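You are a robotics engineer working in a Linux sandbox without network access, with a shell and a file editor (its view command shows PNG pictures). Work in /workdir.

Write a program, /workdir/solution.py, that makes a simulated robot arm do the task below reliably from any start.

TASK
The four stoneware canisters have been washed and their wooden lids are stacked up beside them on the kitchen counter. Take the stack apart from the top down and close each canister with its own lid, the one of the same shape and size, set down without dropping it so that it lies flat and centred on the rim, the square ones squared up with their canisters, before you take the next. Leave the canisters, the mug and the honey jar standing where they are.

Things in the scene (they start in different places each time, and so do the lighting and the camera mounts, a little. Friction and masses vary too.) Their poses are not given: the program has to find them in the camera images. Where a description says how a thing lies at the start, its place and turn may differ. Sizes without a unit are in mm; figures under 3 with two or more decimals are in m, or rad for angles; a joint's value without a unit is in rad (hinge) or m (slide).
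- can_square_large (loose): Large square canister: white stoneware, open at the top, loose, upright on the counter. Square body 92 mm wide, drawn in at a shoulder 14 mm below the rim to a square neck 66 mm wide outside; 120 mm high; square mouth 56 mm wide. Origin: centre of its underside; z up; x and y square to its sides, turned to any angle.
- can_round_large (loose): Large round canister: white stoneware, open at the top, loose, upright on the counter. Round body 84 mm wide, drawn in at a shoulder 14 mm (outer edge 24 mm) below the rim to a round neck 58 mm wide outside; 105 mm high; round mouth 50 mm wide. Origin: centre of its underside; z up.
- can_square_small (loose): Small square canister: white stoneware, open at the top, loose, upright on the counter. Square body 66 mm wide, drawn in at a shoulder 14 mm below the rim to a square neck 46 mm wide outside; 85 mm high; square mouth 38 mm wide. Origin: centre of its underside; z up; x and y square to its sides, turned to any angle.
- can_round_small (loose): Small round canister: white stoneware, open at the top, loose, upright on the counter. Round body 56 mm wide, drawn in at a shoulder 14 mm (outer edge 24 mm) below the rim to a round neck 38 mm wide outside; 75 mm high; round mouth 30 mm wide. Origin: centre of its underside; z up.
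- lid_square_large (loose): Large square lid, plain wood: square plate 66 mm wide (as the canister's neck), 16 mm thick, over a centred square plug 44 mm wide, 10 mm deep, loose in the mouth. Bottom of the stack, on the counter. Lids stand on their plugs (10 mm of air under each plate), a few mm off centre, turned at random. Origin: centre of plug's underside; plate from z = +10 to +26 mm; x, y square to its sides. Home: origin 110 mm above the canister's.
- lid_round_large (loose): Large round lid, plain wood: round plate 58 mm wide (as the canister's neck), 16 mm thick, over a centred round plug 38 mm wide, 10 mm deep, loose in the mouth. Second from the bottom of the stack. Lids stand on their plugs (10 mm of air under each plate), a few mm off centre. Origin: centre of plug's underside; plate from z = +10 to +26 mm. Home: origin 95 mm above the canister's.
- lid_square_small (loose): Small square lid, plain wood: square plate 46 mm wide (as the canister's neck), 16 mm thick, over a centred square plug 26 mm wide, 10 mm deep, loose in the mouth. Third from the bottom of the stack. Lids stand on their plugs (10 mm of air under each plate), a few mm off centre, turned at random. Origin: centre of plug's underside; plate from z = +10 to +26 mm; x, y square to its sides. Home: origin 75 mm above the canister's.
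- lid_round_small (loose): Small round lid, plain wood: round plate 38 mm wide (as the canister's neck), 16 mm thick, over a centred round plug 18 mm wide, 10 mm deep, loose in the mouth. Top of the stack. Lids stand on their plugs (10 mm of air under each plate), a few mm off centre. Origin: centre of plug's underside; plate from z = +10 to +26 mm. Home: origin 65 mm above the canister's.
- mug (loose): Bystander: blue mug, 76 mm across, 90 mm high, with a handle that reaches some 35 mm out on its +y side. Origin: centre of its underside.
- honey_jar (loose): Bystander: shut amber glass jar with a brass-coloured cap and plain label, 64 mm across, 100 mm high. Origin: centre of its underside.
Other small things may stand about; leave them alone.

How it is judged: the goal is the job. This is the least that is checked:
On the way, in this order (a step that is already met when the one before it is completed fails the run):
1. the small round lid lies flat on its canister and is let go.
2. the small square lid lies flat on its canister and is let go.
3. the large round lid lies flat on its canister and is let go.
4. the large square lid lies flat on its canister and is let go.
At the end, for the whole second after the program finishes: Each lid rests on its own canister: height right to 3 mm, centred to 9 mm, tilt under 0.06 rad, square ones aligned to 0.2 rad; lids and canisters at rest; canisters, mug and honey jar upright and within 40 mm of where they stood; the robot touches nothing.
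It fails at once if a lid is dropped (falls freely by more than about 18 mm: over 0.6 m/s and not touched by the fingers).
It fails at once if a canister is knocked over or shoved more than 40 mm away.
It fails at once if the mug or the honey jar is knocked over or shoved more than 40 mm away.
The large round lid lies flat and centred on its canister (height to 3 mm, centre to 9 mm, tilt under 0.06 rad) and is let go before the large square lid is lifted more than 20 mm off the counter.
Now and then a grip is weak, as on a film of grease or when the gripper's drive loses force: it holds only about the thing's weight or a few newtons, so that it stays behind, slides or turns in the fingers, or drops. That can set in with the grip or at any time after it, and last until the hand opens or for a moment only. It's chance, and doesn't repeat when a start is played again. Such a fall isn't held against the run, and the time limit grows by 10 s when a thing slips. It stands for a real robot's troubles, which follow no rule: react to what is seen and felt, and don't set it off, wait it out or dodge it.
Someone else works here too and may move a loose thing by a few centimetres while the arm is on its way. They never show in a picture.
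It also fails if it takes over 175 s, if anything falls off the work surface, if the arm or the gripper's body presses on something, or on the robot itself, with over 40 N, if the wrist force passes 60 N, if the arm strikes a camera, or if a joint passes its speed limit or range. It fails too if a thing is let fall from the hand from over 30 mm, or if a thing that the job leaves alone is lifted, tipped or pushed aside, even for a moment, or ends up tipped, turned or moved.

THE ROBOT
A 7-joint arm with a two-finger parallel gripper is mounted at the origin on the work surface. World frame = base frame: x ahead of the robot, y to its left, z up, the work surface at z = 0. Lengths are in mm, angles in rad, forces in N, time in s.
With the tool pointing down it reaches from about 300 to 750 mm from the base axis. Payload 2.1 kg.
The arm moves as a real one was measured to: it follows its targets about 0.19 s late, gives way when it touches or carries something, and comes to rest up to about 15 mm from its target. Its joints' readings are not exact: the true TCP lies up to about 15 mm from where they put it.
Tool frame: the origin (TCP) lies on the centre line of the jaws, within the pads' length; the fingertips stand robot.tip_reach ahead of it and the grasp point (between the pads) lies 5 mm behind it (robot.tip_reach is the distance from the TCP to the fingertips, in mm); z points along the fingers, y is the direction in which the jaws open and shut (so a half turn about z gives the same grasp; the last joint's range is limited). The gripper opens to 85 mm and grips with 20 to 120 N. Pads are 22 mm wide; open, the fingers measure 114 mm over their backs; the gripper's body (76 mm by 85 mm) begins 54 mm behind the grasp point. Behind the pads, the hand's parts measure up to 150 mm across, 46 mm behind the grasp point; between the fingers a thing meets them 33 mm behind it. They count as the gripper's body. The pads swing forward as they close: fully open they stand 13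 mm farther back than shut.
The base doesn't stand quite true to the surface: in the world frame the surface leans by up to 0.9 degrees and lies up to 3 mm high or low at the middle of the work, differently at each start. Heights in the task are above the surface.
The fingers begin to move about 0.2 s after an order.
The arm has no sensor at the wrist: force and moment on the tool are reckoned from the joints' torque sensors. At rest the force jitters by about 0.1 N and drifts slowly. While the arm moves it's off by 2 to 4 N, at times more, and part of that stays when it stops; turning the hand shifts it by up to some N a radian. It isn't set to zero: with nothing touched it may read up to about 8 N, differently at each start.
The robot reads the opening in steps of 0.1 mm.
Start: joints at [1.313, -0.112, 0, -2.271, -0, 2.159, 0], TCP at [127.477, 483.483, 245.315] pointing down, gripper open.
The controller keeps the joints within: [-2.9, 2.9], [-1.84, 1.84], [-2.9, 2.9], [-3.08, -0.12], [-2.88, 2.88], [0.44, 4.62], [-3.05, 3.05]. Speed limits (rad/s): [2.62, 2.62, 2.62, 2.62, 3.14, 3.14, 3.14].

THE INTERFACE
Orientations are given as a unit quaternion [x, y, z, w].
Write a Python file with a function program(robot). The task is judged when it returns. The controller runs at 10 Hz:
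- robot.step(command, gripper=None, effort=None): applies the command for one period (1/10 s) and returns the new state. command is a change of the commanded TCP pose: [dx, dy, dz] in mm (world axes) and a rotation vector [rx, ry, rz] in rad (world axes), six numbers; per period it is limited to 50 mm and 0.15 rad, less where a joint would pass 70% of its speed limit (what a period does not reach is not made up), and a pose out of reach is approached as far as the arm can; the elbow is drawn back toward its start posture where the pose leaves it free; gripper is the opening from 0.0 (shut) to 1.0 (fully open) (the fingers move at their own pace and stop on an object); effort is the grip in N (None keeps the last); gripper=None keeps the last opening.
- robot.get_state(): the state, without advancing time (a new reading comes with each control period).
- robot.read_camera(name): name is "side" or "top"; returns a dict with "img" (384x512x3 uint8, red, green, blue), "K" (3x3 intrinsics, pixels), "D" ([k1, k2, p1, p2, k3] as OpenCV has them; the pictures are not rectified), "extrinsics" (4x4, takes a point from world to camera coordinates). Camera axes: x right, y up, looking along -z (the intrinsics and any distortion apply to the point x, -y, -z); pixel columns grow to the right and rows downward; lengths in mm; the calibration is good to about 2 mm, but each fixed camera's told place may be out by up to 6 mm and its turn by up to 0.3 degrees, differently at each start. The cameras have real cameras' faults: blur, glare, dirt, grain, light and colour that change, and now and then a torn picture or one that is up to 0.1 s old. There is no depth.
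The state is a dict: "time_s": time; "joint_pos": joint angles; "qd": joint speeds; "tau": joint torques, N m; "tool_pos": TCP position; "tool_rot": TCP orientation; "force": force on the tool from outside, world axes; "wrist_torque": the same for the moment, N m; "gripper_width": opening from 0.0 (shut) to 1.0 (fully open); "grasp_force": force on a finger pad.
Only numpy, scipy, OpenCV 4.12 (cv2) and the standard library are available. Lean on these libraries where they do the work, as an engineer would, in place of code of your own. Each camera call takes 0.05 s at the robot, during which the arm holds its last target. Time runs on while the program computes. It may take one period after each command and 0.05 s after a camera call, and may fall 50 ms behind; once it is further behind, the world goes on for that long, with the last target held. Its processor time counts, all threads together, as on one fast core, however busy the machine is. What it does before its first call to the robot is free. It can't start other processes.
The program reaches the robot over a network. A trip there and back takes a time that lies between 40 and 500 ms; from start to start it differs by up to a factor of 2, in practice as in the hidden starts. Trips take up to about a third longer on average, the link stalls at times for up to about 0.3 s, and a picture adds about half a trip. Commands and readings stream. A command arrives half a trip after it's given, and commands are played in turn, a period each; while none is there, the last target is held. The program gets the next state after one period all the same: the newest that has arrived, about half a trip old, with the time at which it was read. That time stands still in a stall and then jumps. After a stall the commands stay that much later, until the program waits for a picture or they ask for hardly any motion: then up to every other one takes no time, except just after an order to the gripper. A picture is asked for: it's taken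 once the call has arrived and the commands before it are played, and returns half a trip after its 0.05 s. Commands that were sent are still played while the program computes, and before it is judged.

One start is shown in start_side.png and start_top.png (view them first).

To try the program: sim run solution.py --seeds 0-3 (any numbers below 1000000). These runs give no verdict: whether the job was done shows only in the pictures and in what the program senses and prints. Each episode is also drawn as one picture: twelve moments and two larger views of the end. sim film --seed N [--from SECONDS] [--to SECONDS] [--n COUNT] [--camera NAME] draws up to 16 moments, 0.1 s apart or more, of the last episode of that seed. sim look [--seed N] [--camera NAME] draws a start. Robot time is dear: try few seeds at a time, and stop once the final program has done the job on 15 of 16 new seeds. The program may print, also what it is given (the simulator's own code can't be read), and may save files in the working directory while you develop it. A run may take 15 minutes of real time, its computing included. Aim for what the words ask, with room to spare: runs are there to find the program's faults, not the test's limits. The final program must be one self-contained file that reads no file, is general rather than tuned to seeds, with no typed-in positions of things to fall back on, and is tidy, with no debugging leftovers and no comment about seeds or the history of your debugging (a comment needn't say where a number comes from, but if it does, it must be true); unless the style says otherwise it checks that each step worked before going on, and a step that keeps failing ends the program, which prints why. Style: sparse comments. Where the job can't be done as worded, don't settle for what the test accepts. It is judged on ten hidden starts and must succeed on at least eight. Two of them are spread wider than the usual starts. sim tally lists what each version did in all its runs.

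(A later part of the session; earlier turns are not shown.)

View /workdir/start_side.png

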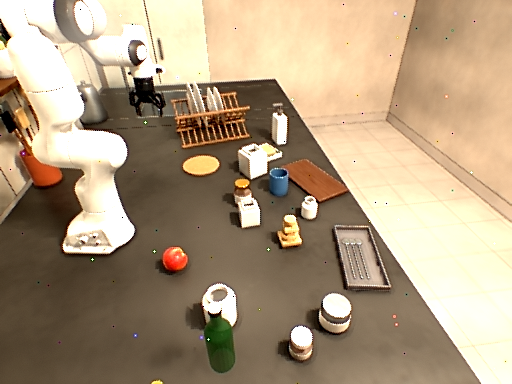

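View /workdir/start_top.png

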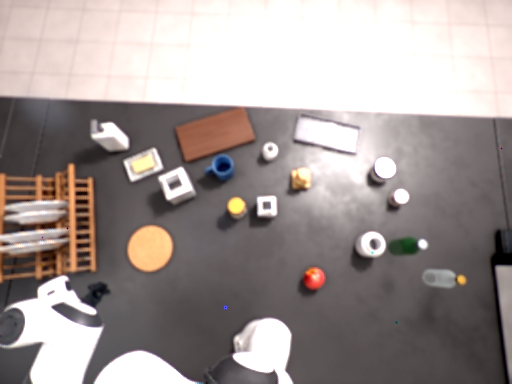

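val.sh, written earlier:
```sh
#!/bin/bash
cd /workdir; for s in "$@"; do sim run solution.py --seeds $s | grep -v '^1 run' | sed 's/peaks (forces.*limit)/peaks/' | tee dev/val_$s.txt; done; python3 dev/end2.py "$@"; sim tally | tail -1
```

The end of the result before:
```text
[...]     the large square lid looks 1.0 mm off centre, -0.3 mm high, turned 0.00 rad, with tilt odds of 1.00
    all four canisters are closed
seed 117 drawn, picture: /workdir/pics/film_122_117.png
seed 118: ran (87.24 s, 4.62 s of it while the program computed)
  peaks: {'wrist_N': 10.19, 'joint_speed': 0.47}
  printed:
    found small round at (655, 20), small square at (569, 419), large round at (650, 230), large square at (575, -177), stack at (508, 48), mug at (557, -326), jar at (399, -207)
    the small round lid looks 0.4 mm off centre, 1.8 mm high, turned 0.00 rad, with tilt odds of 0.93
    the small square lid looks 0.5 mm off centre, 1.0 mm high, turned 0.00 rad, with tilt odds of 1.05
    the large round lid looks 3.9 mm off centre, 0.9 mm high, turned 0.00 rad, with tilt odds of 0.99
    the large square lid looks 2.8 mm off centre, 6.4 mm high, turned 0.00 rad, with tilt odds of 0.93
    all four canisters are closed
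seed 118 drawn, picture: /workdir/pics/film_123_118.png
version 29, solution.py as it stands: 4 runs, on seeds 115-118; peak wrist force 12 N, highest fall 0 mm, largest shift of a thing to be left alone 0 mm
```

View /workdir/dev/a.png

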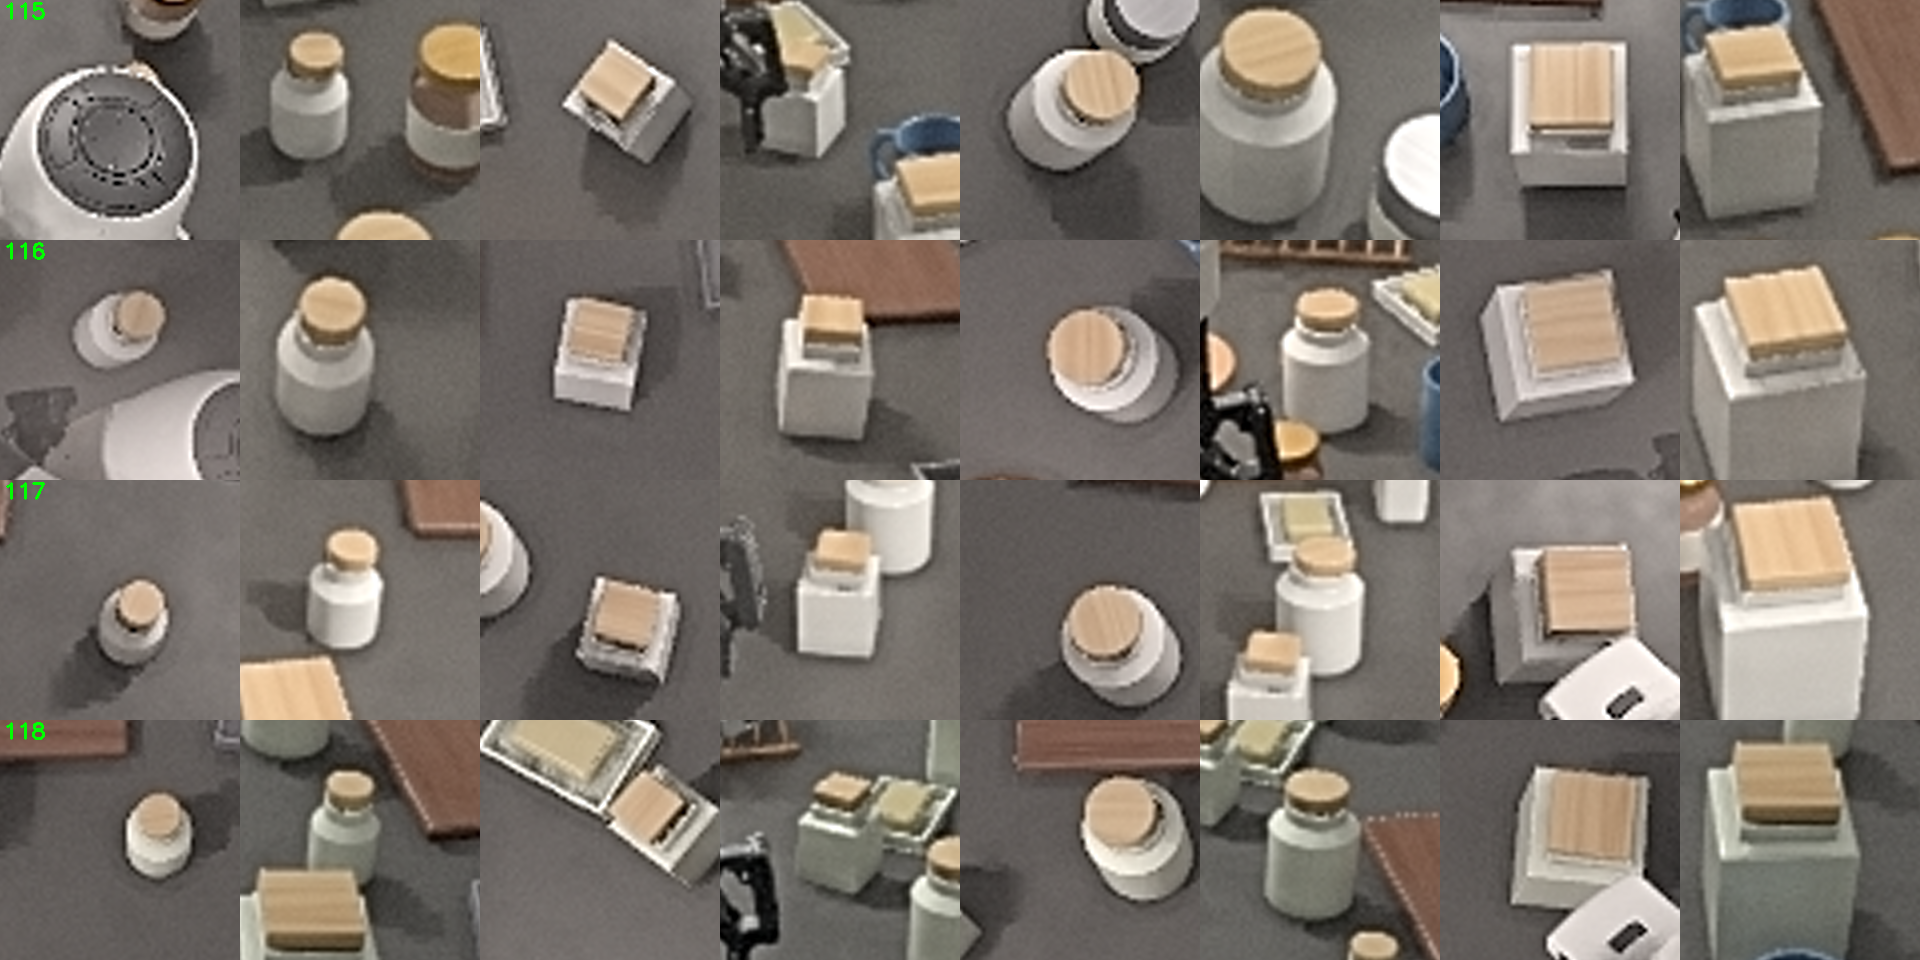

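```bash
cd /workdir && dev/val.sh 119 120 121 122
```

View /workdir/dev/a.png

```text
seed 119: ran (92.36 s, 4.63 s of it while the program computed)
  peaks: {'wrist_N': 10.24, 'joint_speed': 0.6}
  printed:
    found small round at (622, 229), small square at (564, 131), large round at (546, 310), large square at (547, -402), stack at (517, -235), mug at (451, -116), jar at (455, 69)
    the small round lid looks 0.7 mm off centre, -1.7 mm high, turned 0.00 rad, with tilt odds of 1.03
    the small square lid looks 3.6 mm off centre, 1.4 mm high, turned 0.00 rad, with tilt odds of 1.03
    the large round lid may have shifted in the fingers
    the large round lid looks 5.4 mm off centre, -1.0 mm high, turned 0.00 rad, with tilt odds of 1.00
    the large square lid looks 2.6 mm off centre, 0.3 mm high, turned 0.00 rad, with tilt odds of 0.97
    all four canisters are closed
seed 119 drawn, picture: /workdir/pics/film_124_119.png
seed 120: ran (85.71 s, 4.44 s of it while the program computed)
  peaks: {'wrist_N': 8.52, 'joint_speed': 0.59}
  printed:
    found small round at (543, -23), small square at (500, 195), large round at (538, -228), large square at (673, -145), stack at (578, 88), mug at (468, -144), jar at (691, -9)
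    the small round lid looks 1.2 mm off centre, -3.2 mm high, turned 0.00 rad, with tilt odds of 0.95
    the small square lid looks 2.0 mm off centre, -0.1 mm high, turned 0.00 rad, with tilt odds of 0.96
    the large round lid looks 1.6 mm off centre, 2.0 mm high, turned 0.00 rad, with tilt odds of 0.93
    the large square lid looks 1.6 mm off centre, -0.5 mm high, turned 0.00 rad, with tilt odds of 0.87
    all four canisters are closed
seed 120 drawn, picture: /workdir/pics/film_125_120.png
seed 121: ran (102.45 s, 4.53 s of it while the program computed)
  peaks: {'wrist_N': 9.4, 'joint_speed': 0.48}
  printed:
    found small round at (440, 284), small square at (607, -321), large round at (594, -36), large square at (573, 191), stack at (540, -221), mug at (452, -93), jar at (483, 106)
    the small round lid looks 0.9 mm off centre, -1.2 mm high, turned 0.00 rad, with tilt odds of 0.98
    the small square lid looks 0.3 mm off centre, 0.4 mm high, turned 0.00 rad, with tilt odds of 1.00
    the large round lid looks 0.5 mm off centre, 0.8 mm high, turned 0.00 rad, with tilt odds of 0.96
    the large square lid looks 1.0 mm off centre, -0.7 mm high, turned 0.00 rad, with tilt odds of 0.92
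    all four canisters are closed
seed 121 drawn, picture: /workdir/pics/film_126_121.png
seed 122: ran (102.42 s, 4.46 s of it while the program computed)
  peaks: {'wrist_N': 9.29, 'joint_speed': 0.52}
  printed:
    found small round at (378, -363), small square at (443, -187), large round at (448, 116), large square at (686, -96), stack at (592, -315), mug at (645, 192), jar at (436, 270)
    the small round lid has not found its canister; looking again
    the mug has moved
    the small round lid looks 1.5 mm off centre, 1.3 mm high, turned 0.00 rad, with tilt odds of 0.92
    the small square lid looks 0.5 mm off centre, -0.1 mm high, turned 0.00 rad, with tilt odds of 0.85
    the large round lid looks 1.5 mm off centre, -0.5 mm high, turned 0.00 rad, with tilt odds of 0.94
    the large square lid looks 2.2 mm off centre, -0.9 mm high, turned 0.00 rad, with tilt odds of 0.90
    all four canisters are closed
seed 122 drawn, picture: /workdir/pics/film_127_122.png
version 29, solution.py as it stands: 8 runs, on seeds 115-122; peak wrist force 12 N, highest fall 0 mm, largest shift of a thing to be left alone 0 mm
```

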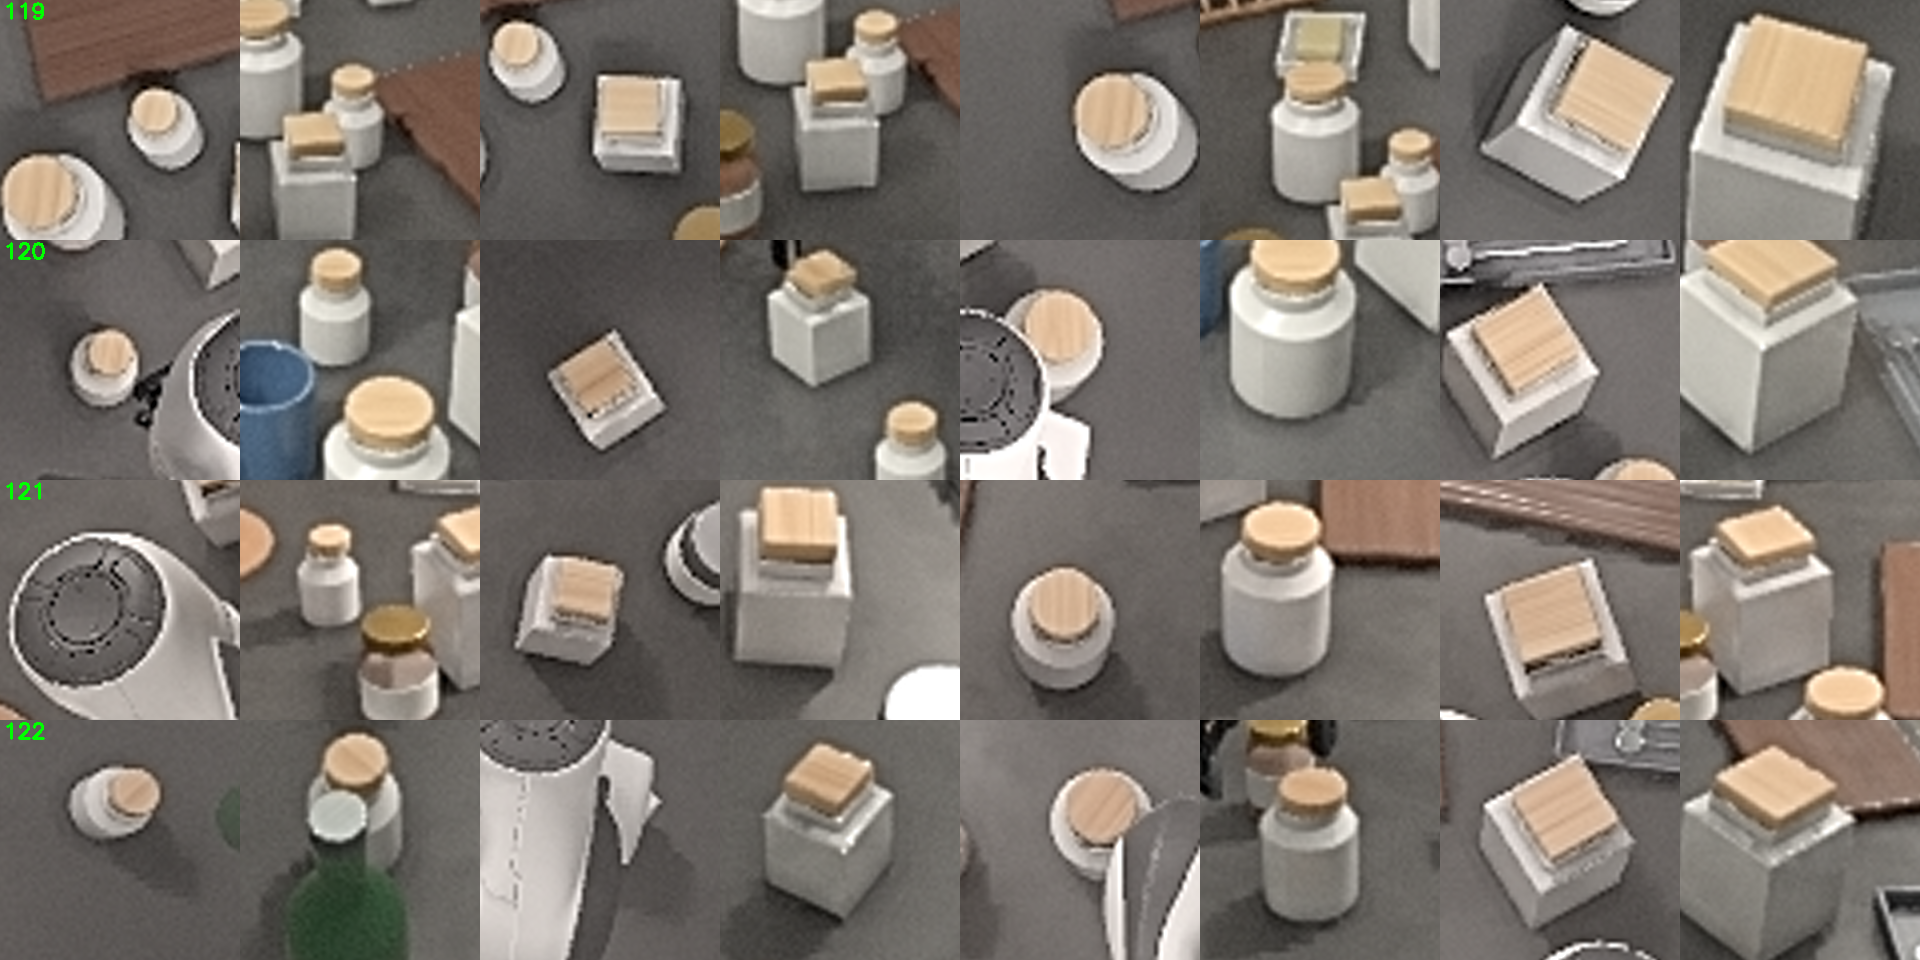

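```bash
cd /workdir && python3 - <<'E'
import cv2,numpy as np
im=cv2.imread('pics/film_127_122.png')
T=[im[r*225:(r+1)*225,c*300:(c+1)*300][70:170,110:230] for r in range(3) for c in range(4)]
cv2.imwrite('dev/b.png',cv2.resize(np.vstack([np.hstack(T[:6]),np.hstack(T[6:])]),None,fx=2.6,fy=2.6,interpolation=cv2.INTER_CUBIC))
E
dev/val.sh 123 124 125 126
```

View /workdir/dev/a.png

View /workdir/dev/b.png

```text
seed 123: ran (83.71 s, 4.42 s of it while the program computed)
  peaks: {'wrist_N': 13.28, 'joint_speed': 0.57}
  printed:
    found small round at (414, 322), small square at (483, -268), large round at (572, 138), large square at (688, -62), stack at (423, -171), mug at (630, -203), jar at (450, 110)
    the small round lid looks 1.6 mm off centre, 1.7 mm high, turned 0.00 rad, with tilt odds of 1.06
    the small square lid looks 2.0 mm off centre, 0.1 mm high, turned 0.00 rad, with tilt odds of 0.90
    the large round lid looks 1.8 mm off centre, 1.1 mm high, turned 0.00 rad, with tilt odds of 0.95
    the large square lid looks 1.9 mm off centre, 0.4 mm high, turned 0.00 rad, with tilt odds of 0.84
    all four canisters are closed
seed 123 drawn, picture: /workdir/pics/film_128_123.png
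seed 124: ran (88.51 s, 4.62 s of it while the program computed)
  peaks: {'wrist_N': 10.31, 'joint_speed': 0.58}
  printed:
    found small round at (557, -205), small square at (413, 191), large round at (544, 226), large square at (419, -295), stack at (474, -7), mug at (607, -18), jar at (457, 313)
    the small round lid looks 0.9 mm off centre, -2.3 mm high, turned 0.00 rad, with tilt odds of 0.98
    the small square lid looks 0.4 mm off centre, 0.6 mm high, turned 0.00 rad, with tilt odds of 0.99
    the large round lid looks 5.3 mm off centre, -2.5 mm high, turned 0.00 rad, with tilt odds of 0.98
    the large square lid looks 3.1 mm off centre, 0.2 mm high, turned 0.00 rad, with tilt odds of 0.87
    all four canisters are closed
seed 124 drawn, picture: /workdir/pics/film_129_124.png
seed 125: ran (91.75 s, 4.47 s of it while the program computed)
  peaks: {'wrist_N': 10.06, 'joint_speed': 0.5}
  printed:
    found small round at (498, 389), small square at (633, 105), large round at (451, 198), large square at (521, -347), stack at (479, -185), mug at (652, -175), jar at (599, 3)
    the small round lid bears 11.4 mm high
    the small round lid bears 12.2 mm high
    the small round lid looks 1.2 mm off centre, 0.5 mm high, turned 0.00 rad, with tilt odds of 0.94
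    the small square lid looks 2.0 mm off centre, 0.1 mm high, turned 0.00 rad, with tilt odds of 0.90
    the large round lid looks 1.3 mm off centre, 0.7 mm high, turned 0.00 rad, with tilt odds of 0.95
    the large square lid looks 3.2 mm off centre, 2.7 mm high, turned 0.00 rad, with tilt odds of 0.90
    all four canisters are closed
seed 125 drawn, picture: /workdir/pics/film_130_125.png
seed 126: ran (96.33 s, 4.54 s of it while the program computed)
  peaks: {'wrist_N': 10.9, 'joint_speed': 0.46}
  printed:
    found small round at (506, -51), small square at (502, 200), large round at (449, 384), large square at (685, -122), stack at (603, -275), mug at (651, 186), jar at (456, -303)
    the small round lid may have shifted in the fingers
    the small round lid looks 0.6 mm off centre, 0.6 mm high, turned 0.00 rad, with tilt odds of 0.91
    the small square lid may have shifted in the fingers
    the small square lid looks 1.2 mm off centre, -0.2 mm high, turned 0.00 rad, with tilt odds of 0.95
    the large round lid looks 2.7 mm off centre, -0.7 mm high, turned 0.00 rad, with tilt odds of 1.00
    the large square lid looks 2.4 mm off centre, 1.6 mm high, turned 0.00 rad, with tilt odds of 0.91
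    all four canisters are closed
seed 126 drawn, picture: /workdir/pics/film_131_126.png
version 29, solution.py as it stands: 12 runs, on seeds 115-126; peak wrist force 13 N, highest fall 1 mm, largest shift of a thing to be left alone 1 mm
```

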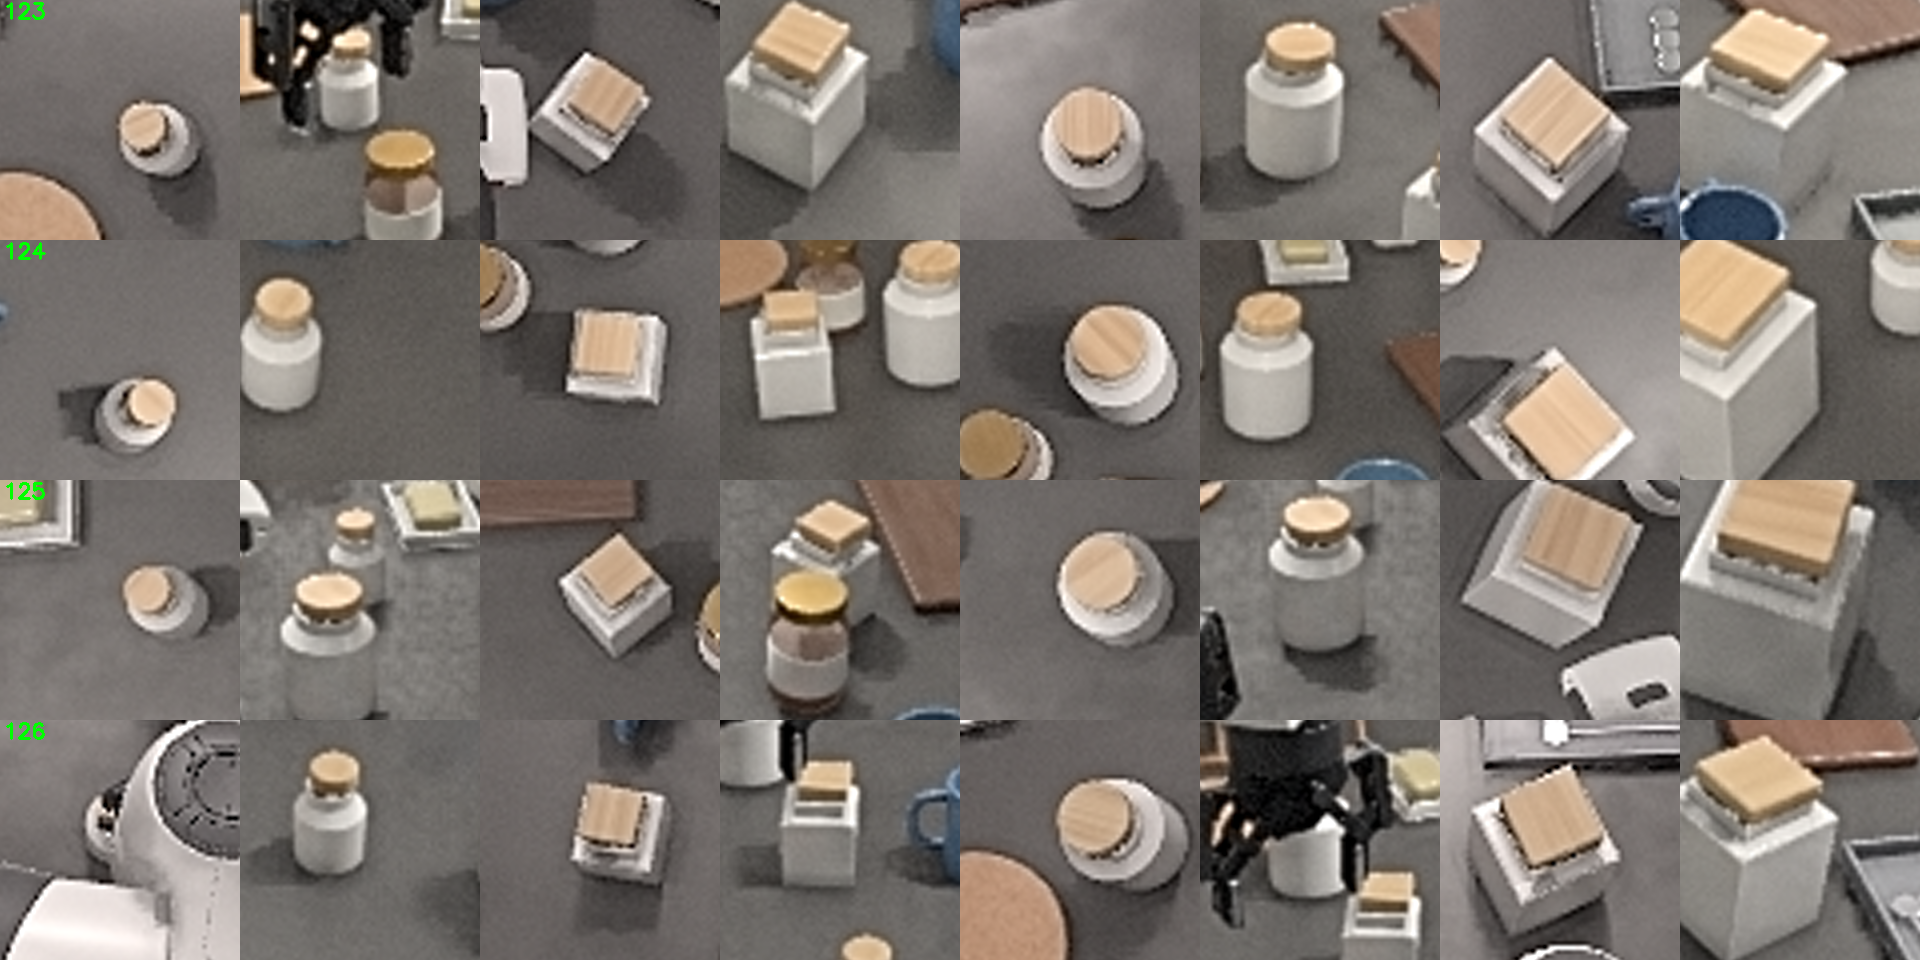

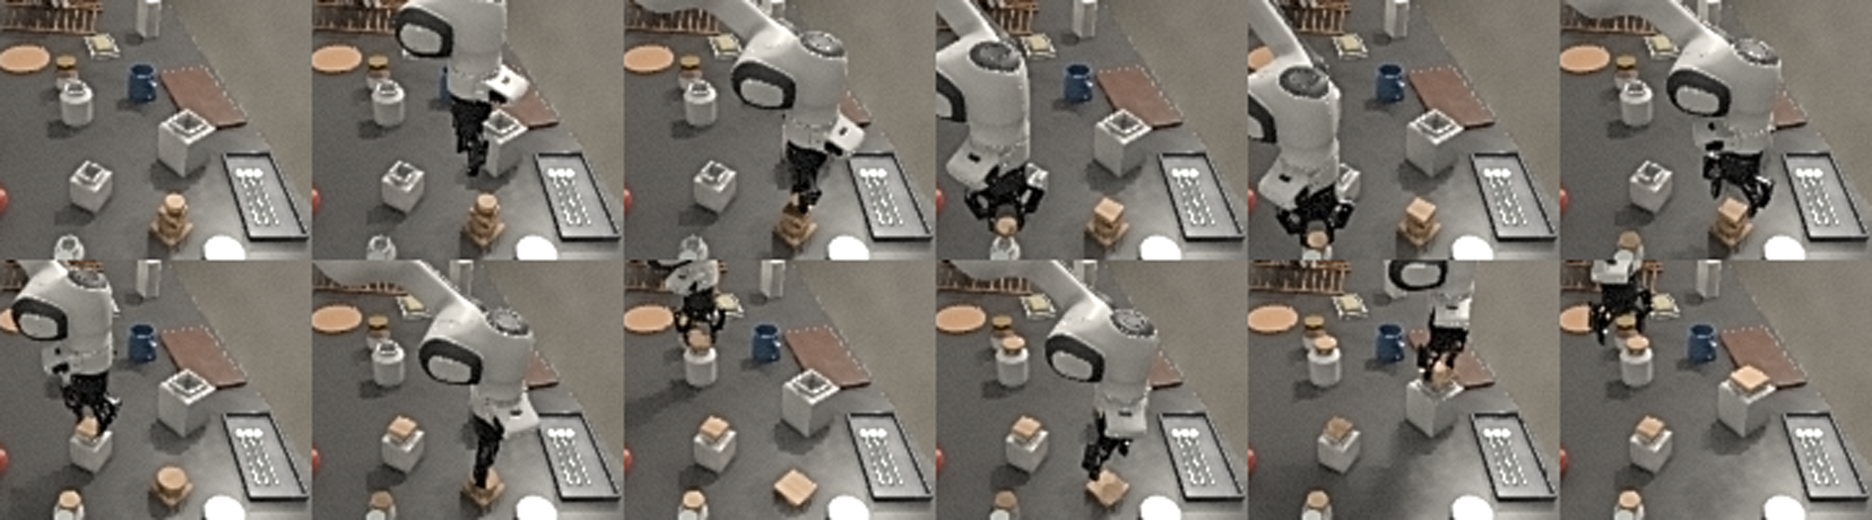

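```bash
cd /workdir && dev/val.sh 127 128 129 130; md5sum solution.py
```

View /workdir/dev/a.png

```text
seed 127: ran (97.9 s, 4.19 s of it while the program computed)
  peaks: {'wrist_N': 11.3, 'joint_speed': 0.54}
  printed:
    found small round at (541, -160), small square at (615, 121), large round at (638, -13), large square at (413, 319), stack at (530, -13), mug at (436, 130), jar at (465, -331)
    the small round lid bears 7.4 mm high
    the small round lid bears 17.1 mm high
    the small round lid may have shifted in the fingers
    the small round lid looks 2.3 mm off centre, -0.2 mm high, turned 0.00 rad, with tilt odds of 0.96
    the small square lid looks 0.2 mm off centre, -0.9 mm high, turned 0.00 rad, with tilt odds of 0.99
    the large round lid looks 0.1 mm off centre, 0.2 mm high, turned 0.00 rad, with tilt odds of 1.01
    the large square lid bears 8.9 mm high
    the large square lid looks 1.1 mm off centre, 2.5 mm high, turned 0.00 rad, with tilt odds of 0.96
    all four canisters are closed
seed 127 drawn, picture: /workdir/pics/film_132_127.png
seed 128: ran (99.08 s, 4.4 s of it while the program computed)
  peaks: {'wrist_N': 9.38, 'joint_speed': 0.46}
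  printed:
    found small round at (405, -313), small square at (444, 121), large round at (639, 319), large square at (567, 86), stack at (553, 219), mug at (493, -111), jar at (616, -162)
    the small round lid bears 4.8 mm high
    the small round lid bears 4.9 mm high
    the small round lid bears 14.6 mm high
    the small round lid may have shifted in the fingers
    the small round lid looks 1.9 mm off centre, -1.0 mm high, turned 0.00 rad, with tilt odds of 0.92
    the small square lid looks 1.0 mm off centre, 0.2 mm high, turned 0.00 rad, with tilt odds of 0.93
    the large round lid looks 3.7 mm off centre, 1.5 mm high, turned 0.00 rad, with tilt odds of 0.96
    the large square lid looks 1.4 mm off centre, 0.2 mm high, turned 0.00 rad, with tilt odds of 0.97
    all four canisters are closed
seed 128 drawn, picture: /workdir/pics/film_133_128.png
seed 129: ran (96.82 s, 4.33 s of it while the program computed)
  peaks: {'wrist_N': 10.34, 'joint_speed': 0.44}
  printed:
    found small round at (382, -328), small square at (505, 238), large round at (587, 70), large square at (566, -173), stack at (629, 236), mug at (626, -35), jar at (672, -236)
    the small round lid looks 1.7 mm off centre, -0.7 mm high, turned 0.00 rad, with tilt odds of 0.93
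    the small square lid looks 3.5 mm off centre, -0.9 mm high, turned 0.00 rad, with tilt odds of 1.00
    the large round lid looks 2.0 mm off centre, 2.3 mm high, turned 0.00 rad, with tilt odds of 1.05
    the large square lid looks 3.8 mm off centre, -1.9 mm high, turned 0.00 rad, with tilt odds of 0.86
    all four canisters are closed
seed 129 drawn, picture: /workdir/pics/film_134_129.png
seed 130: ran (90.4 s, 4.56 s of it while the program computed)
  peaks: {'wrist_N': 9.23, 'joint_speed': 0.48}
  printed:
    found small round at (664, 287), small square at (516, -151), large round at (620, -230), large square at (505, 388), stack at (566, -347), mug at (611, -27), jar at (512, 96)
    the small round lid looks 1.0 mm off centre, 2.0 mm high, turned 0.00 rad, with tilt odds of 1.10
    the small square lid looks 1.4 mm off centre, 3.8 mm high, turned 0.00 rad, with tilt odds of 0.83
    the large round lid looks 3.0 mm off centre, 2.6 mm high, turned 0.00 rad, with tilt odds of 0.89
    the large square lid looks 4.8 mm off centre, 3.6 mm high, turned 0.00 rad, with tilt odds of 0.86
    all four canisters are closed
seed 130 drawn, picture: /workdir/pics/film_135_130.png
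version 29, solution.py as it stands: 16 runs, on seeds 115-130; peak wrist force 13 N, highest fall 1 mm, largest shift of a thing to be left alone 3 mm
f858ee5377d21240db0a32484ec8b236  solution.py
```

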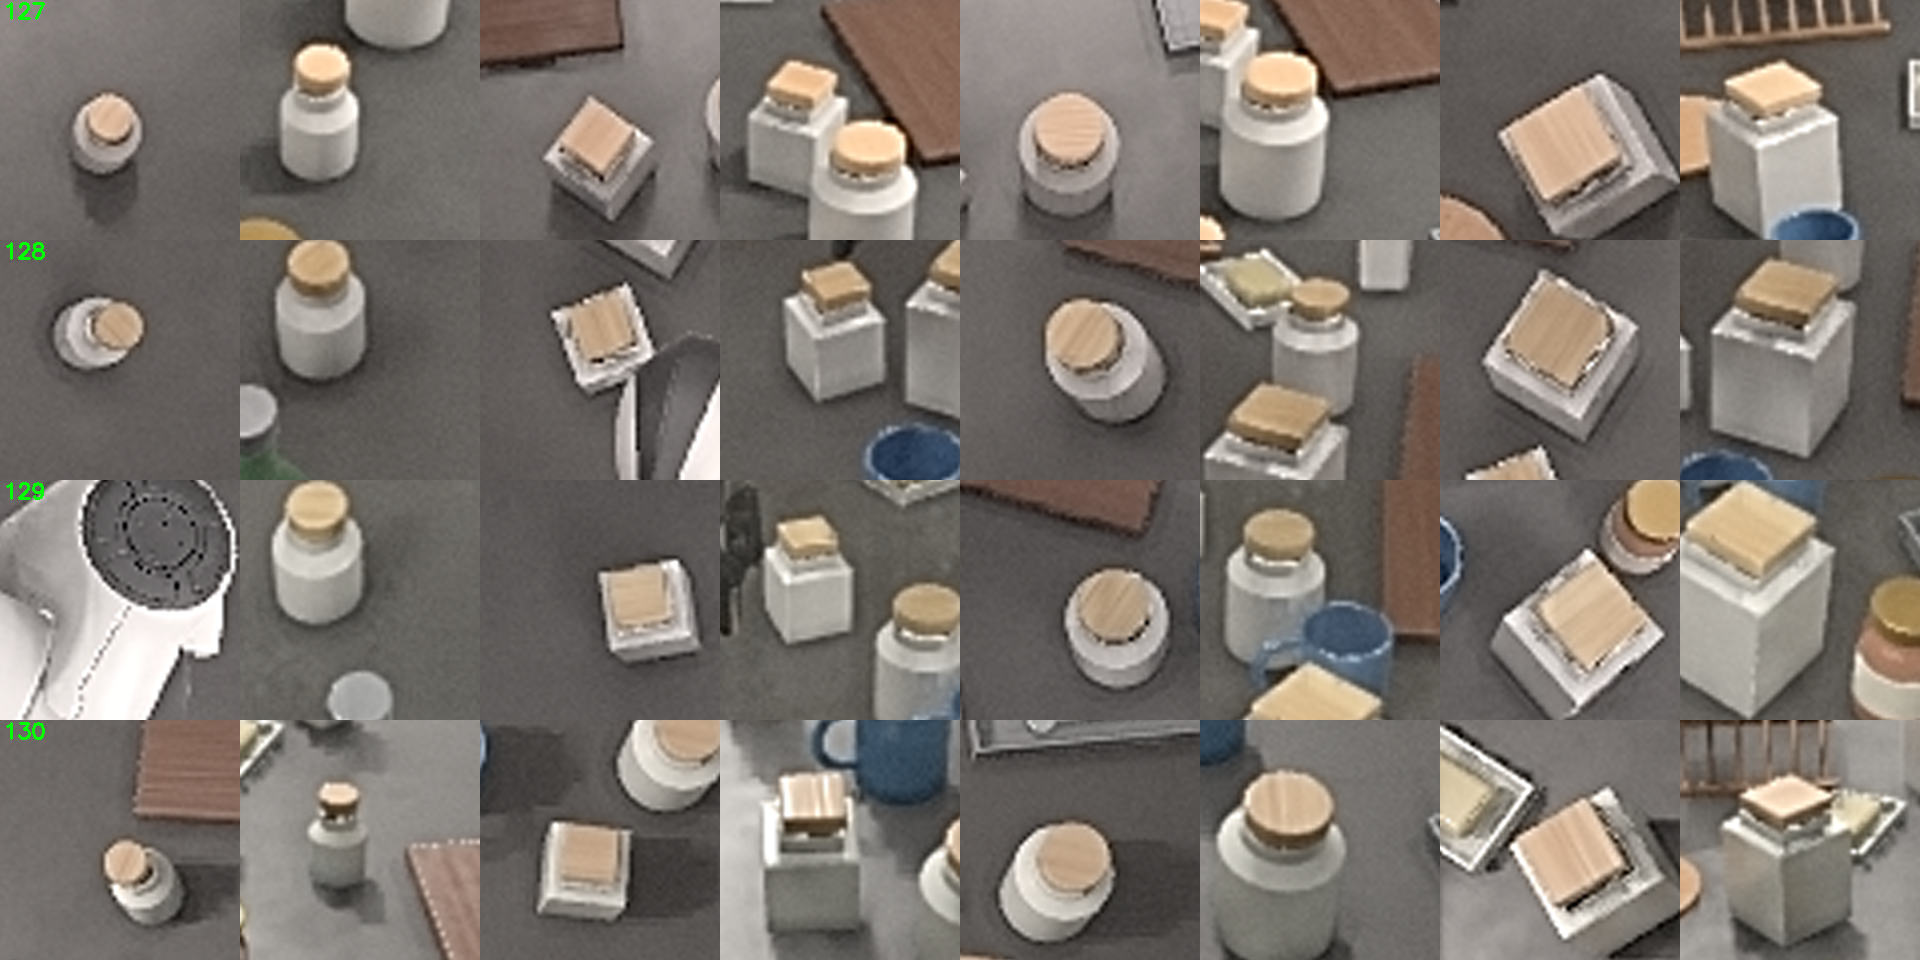

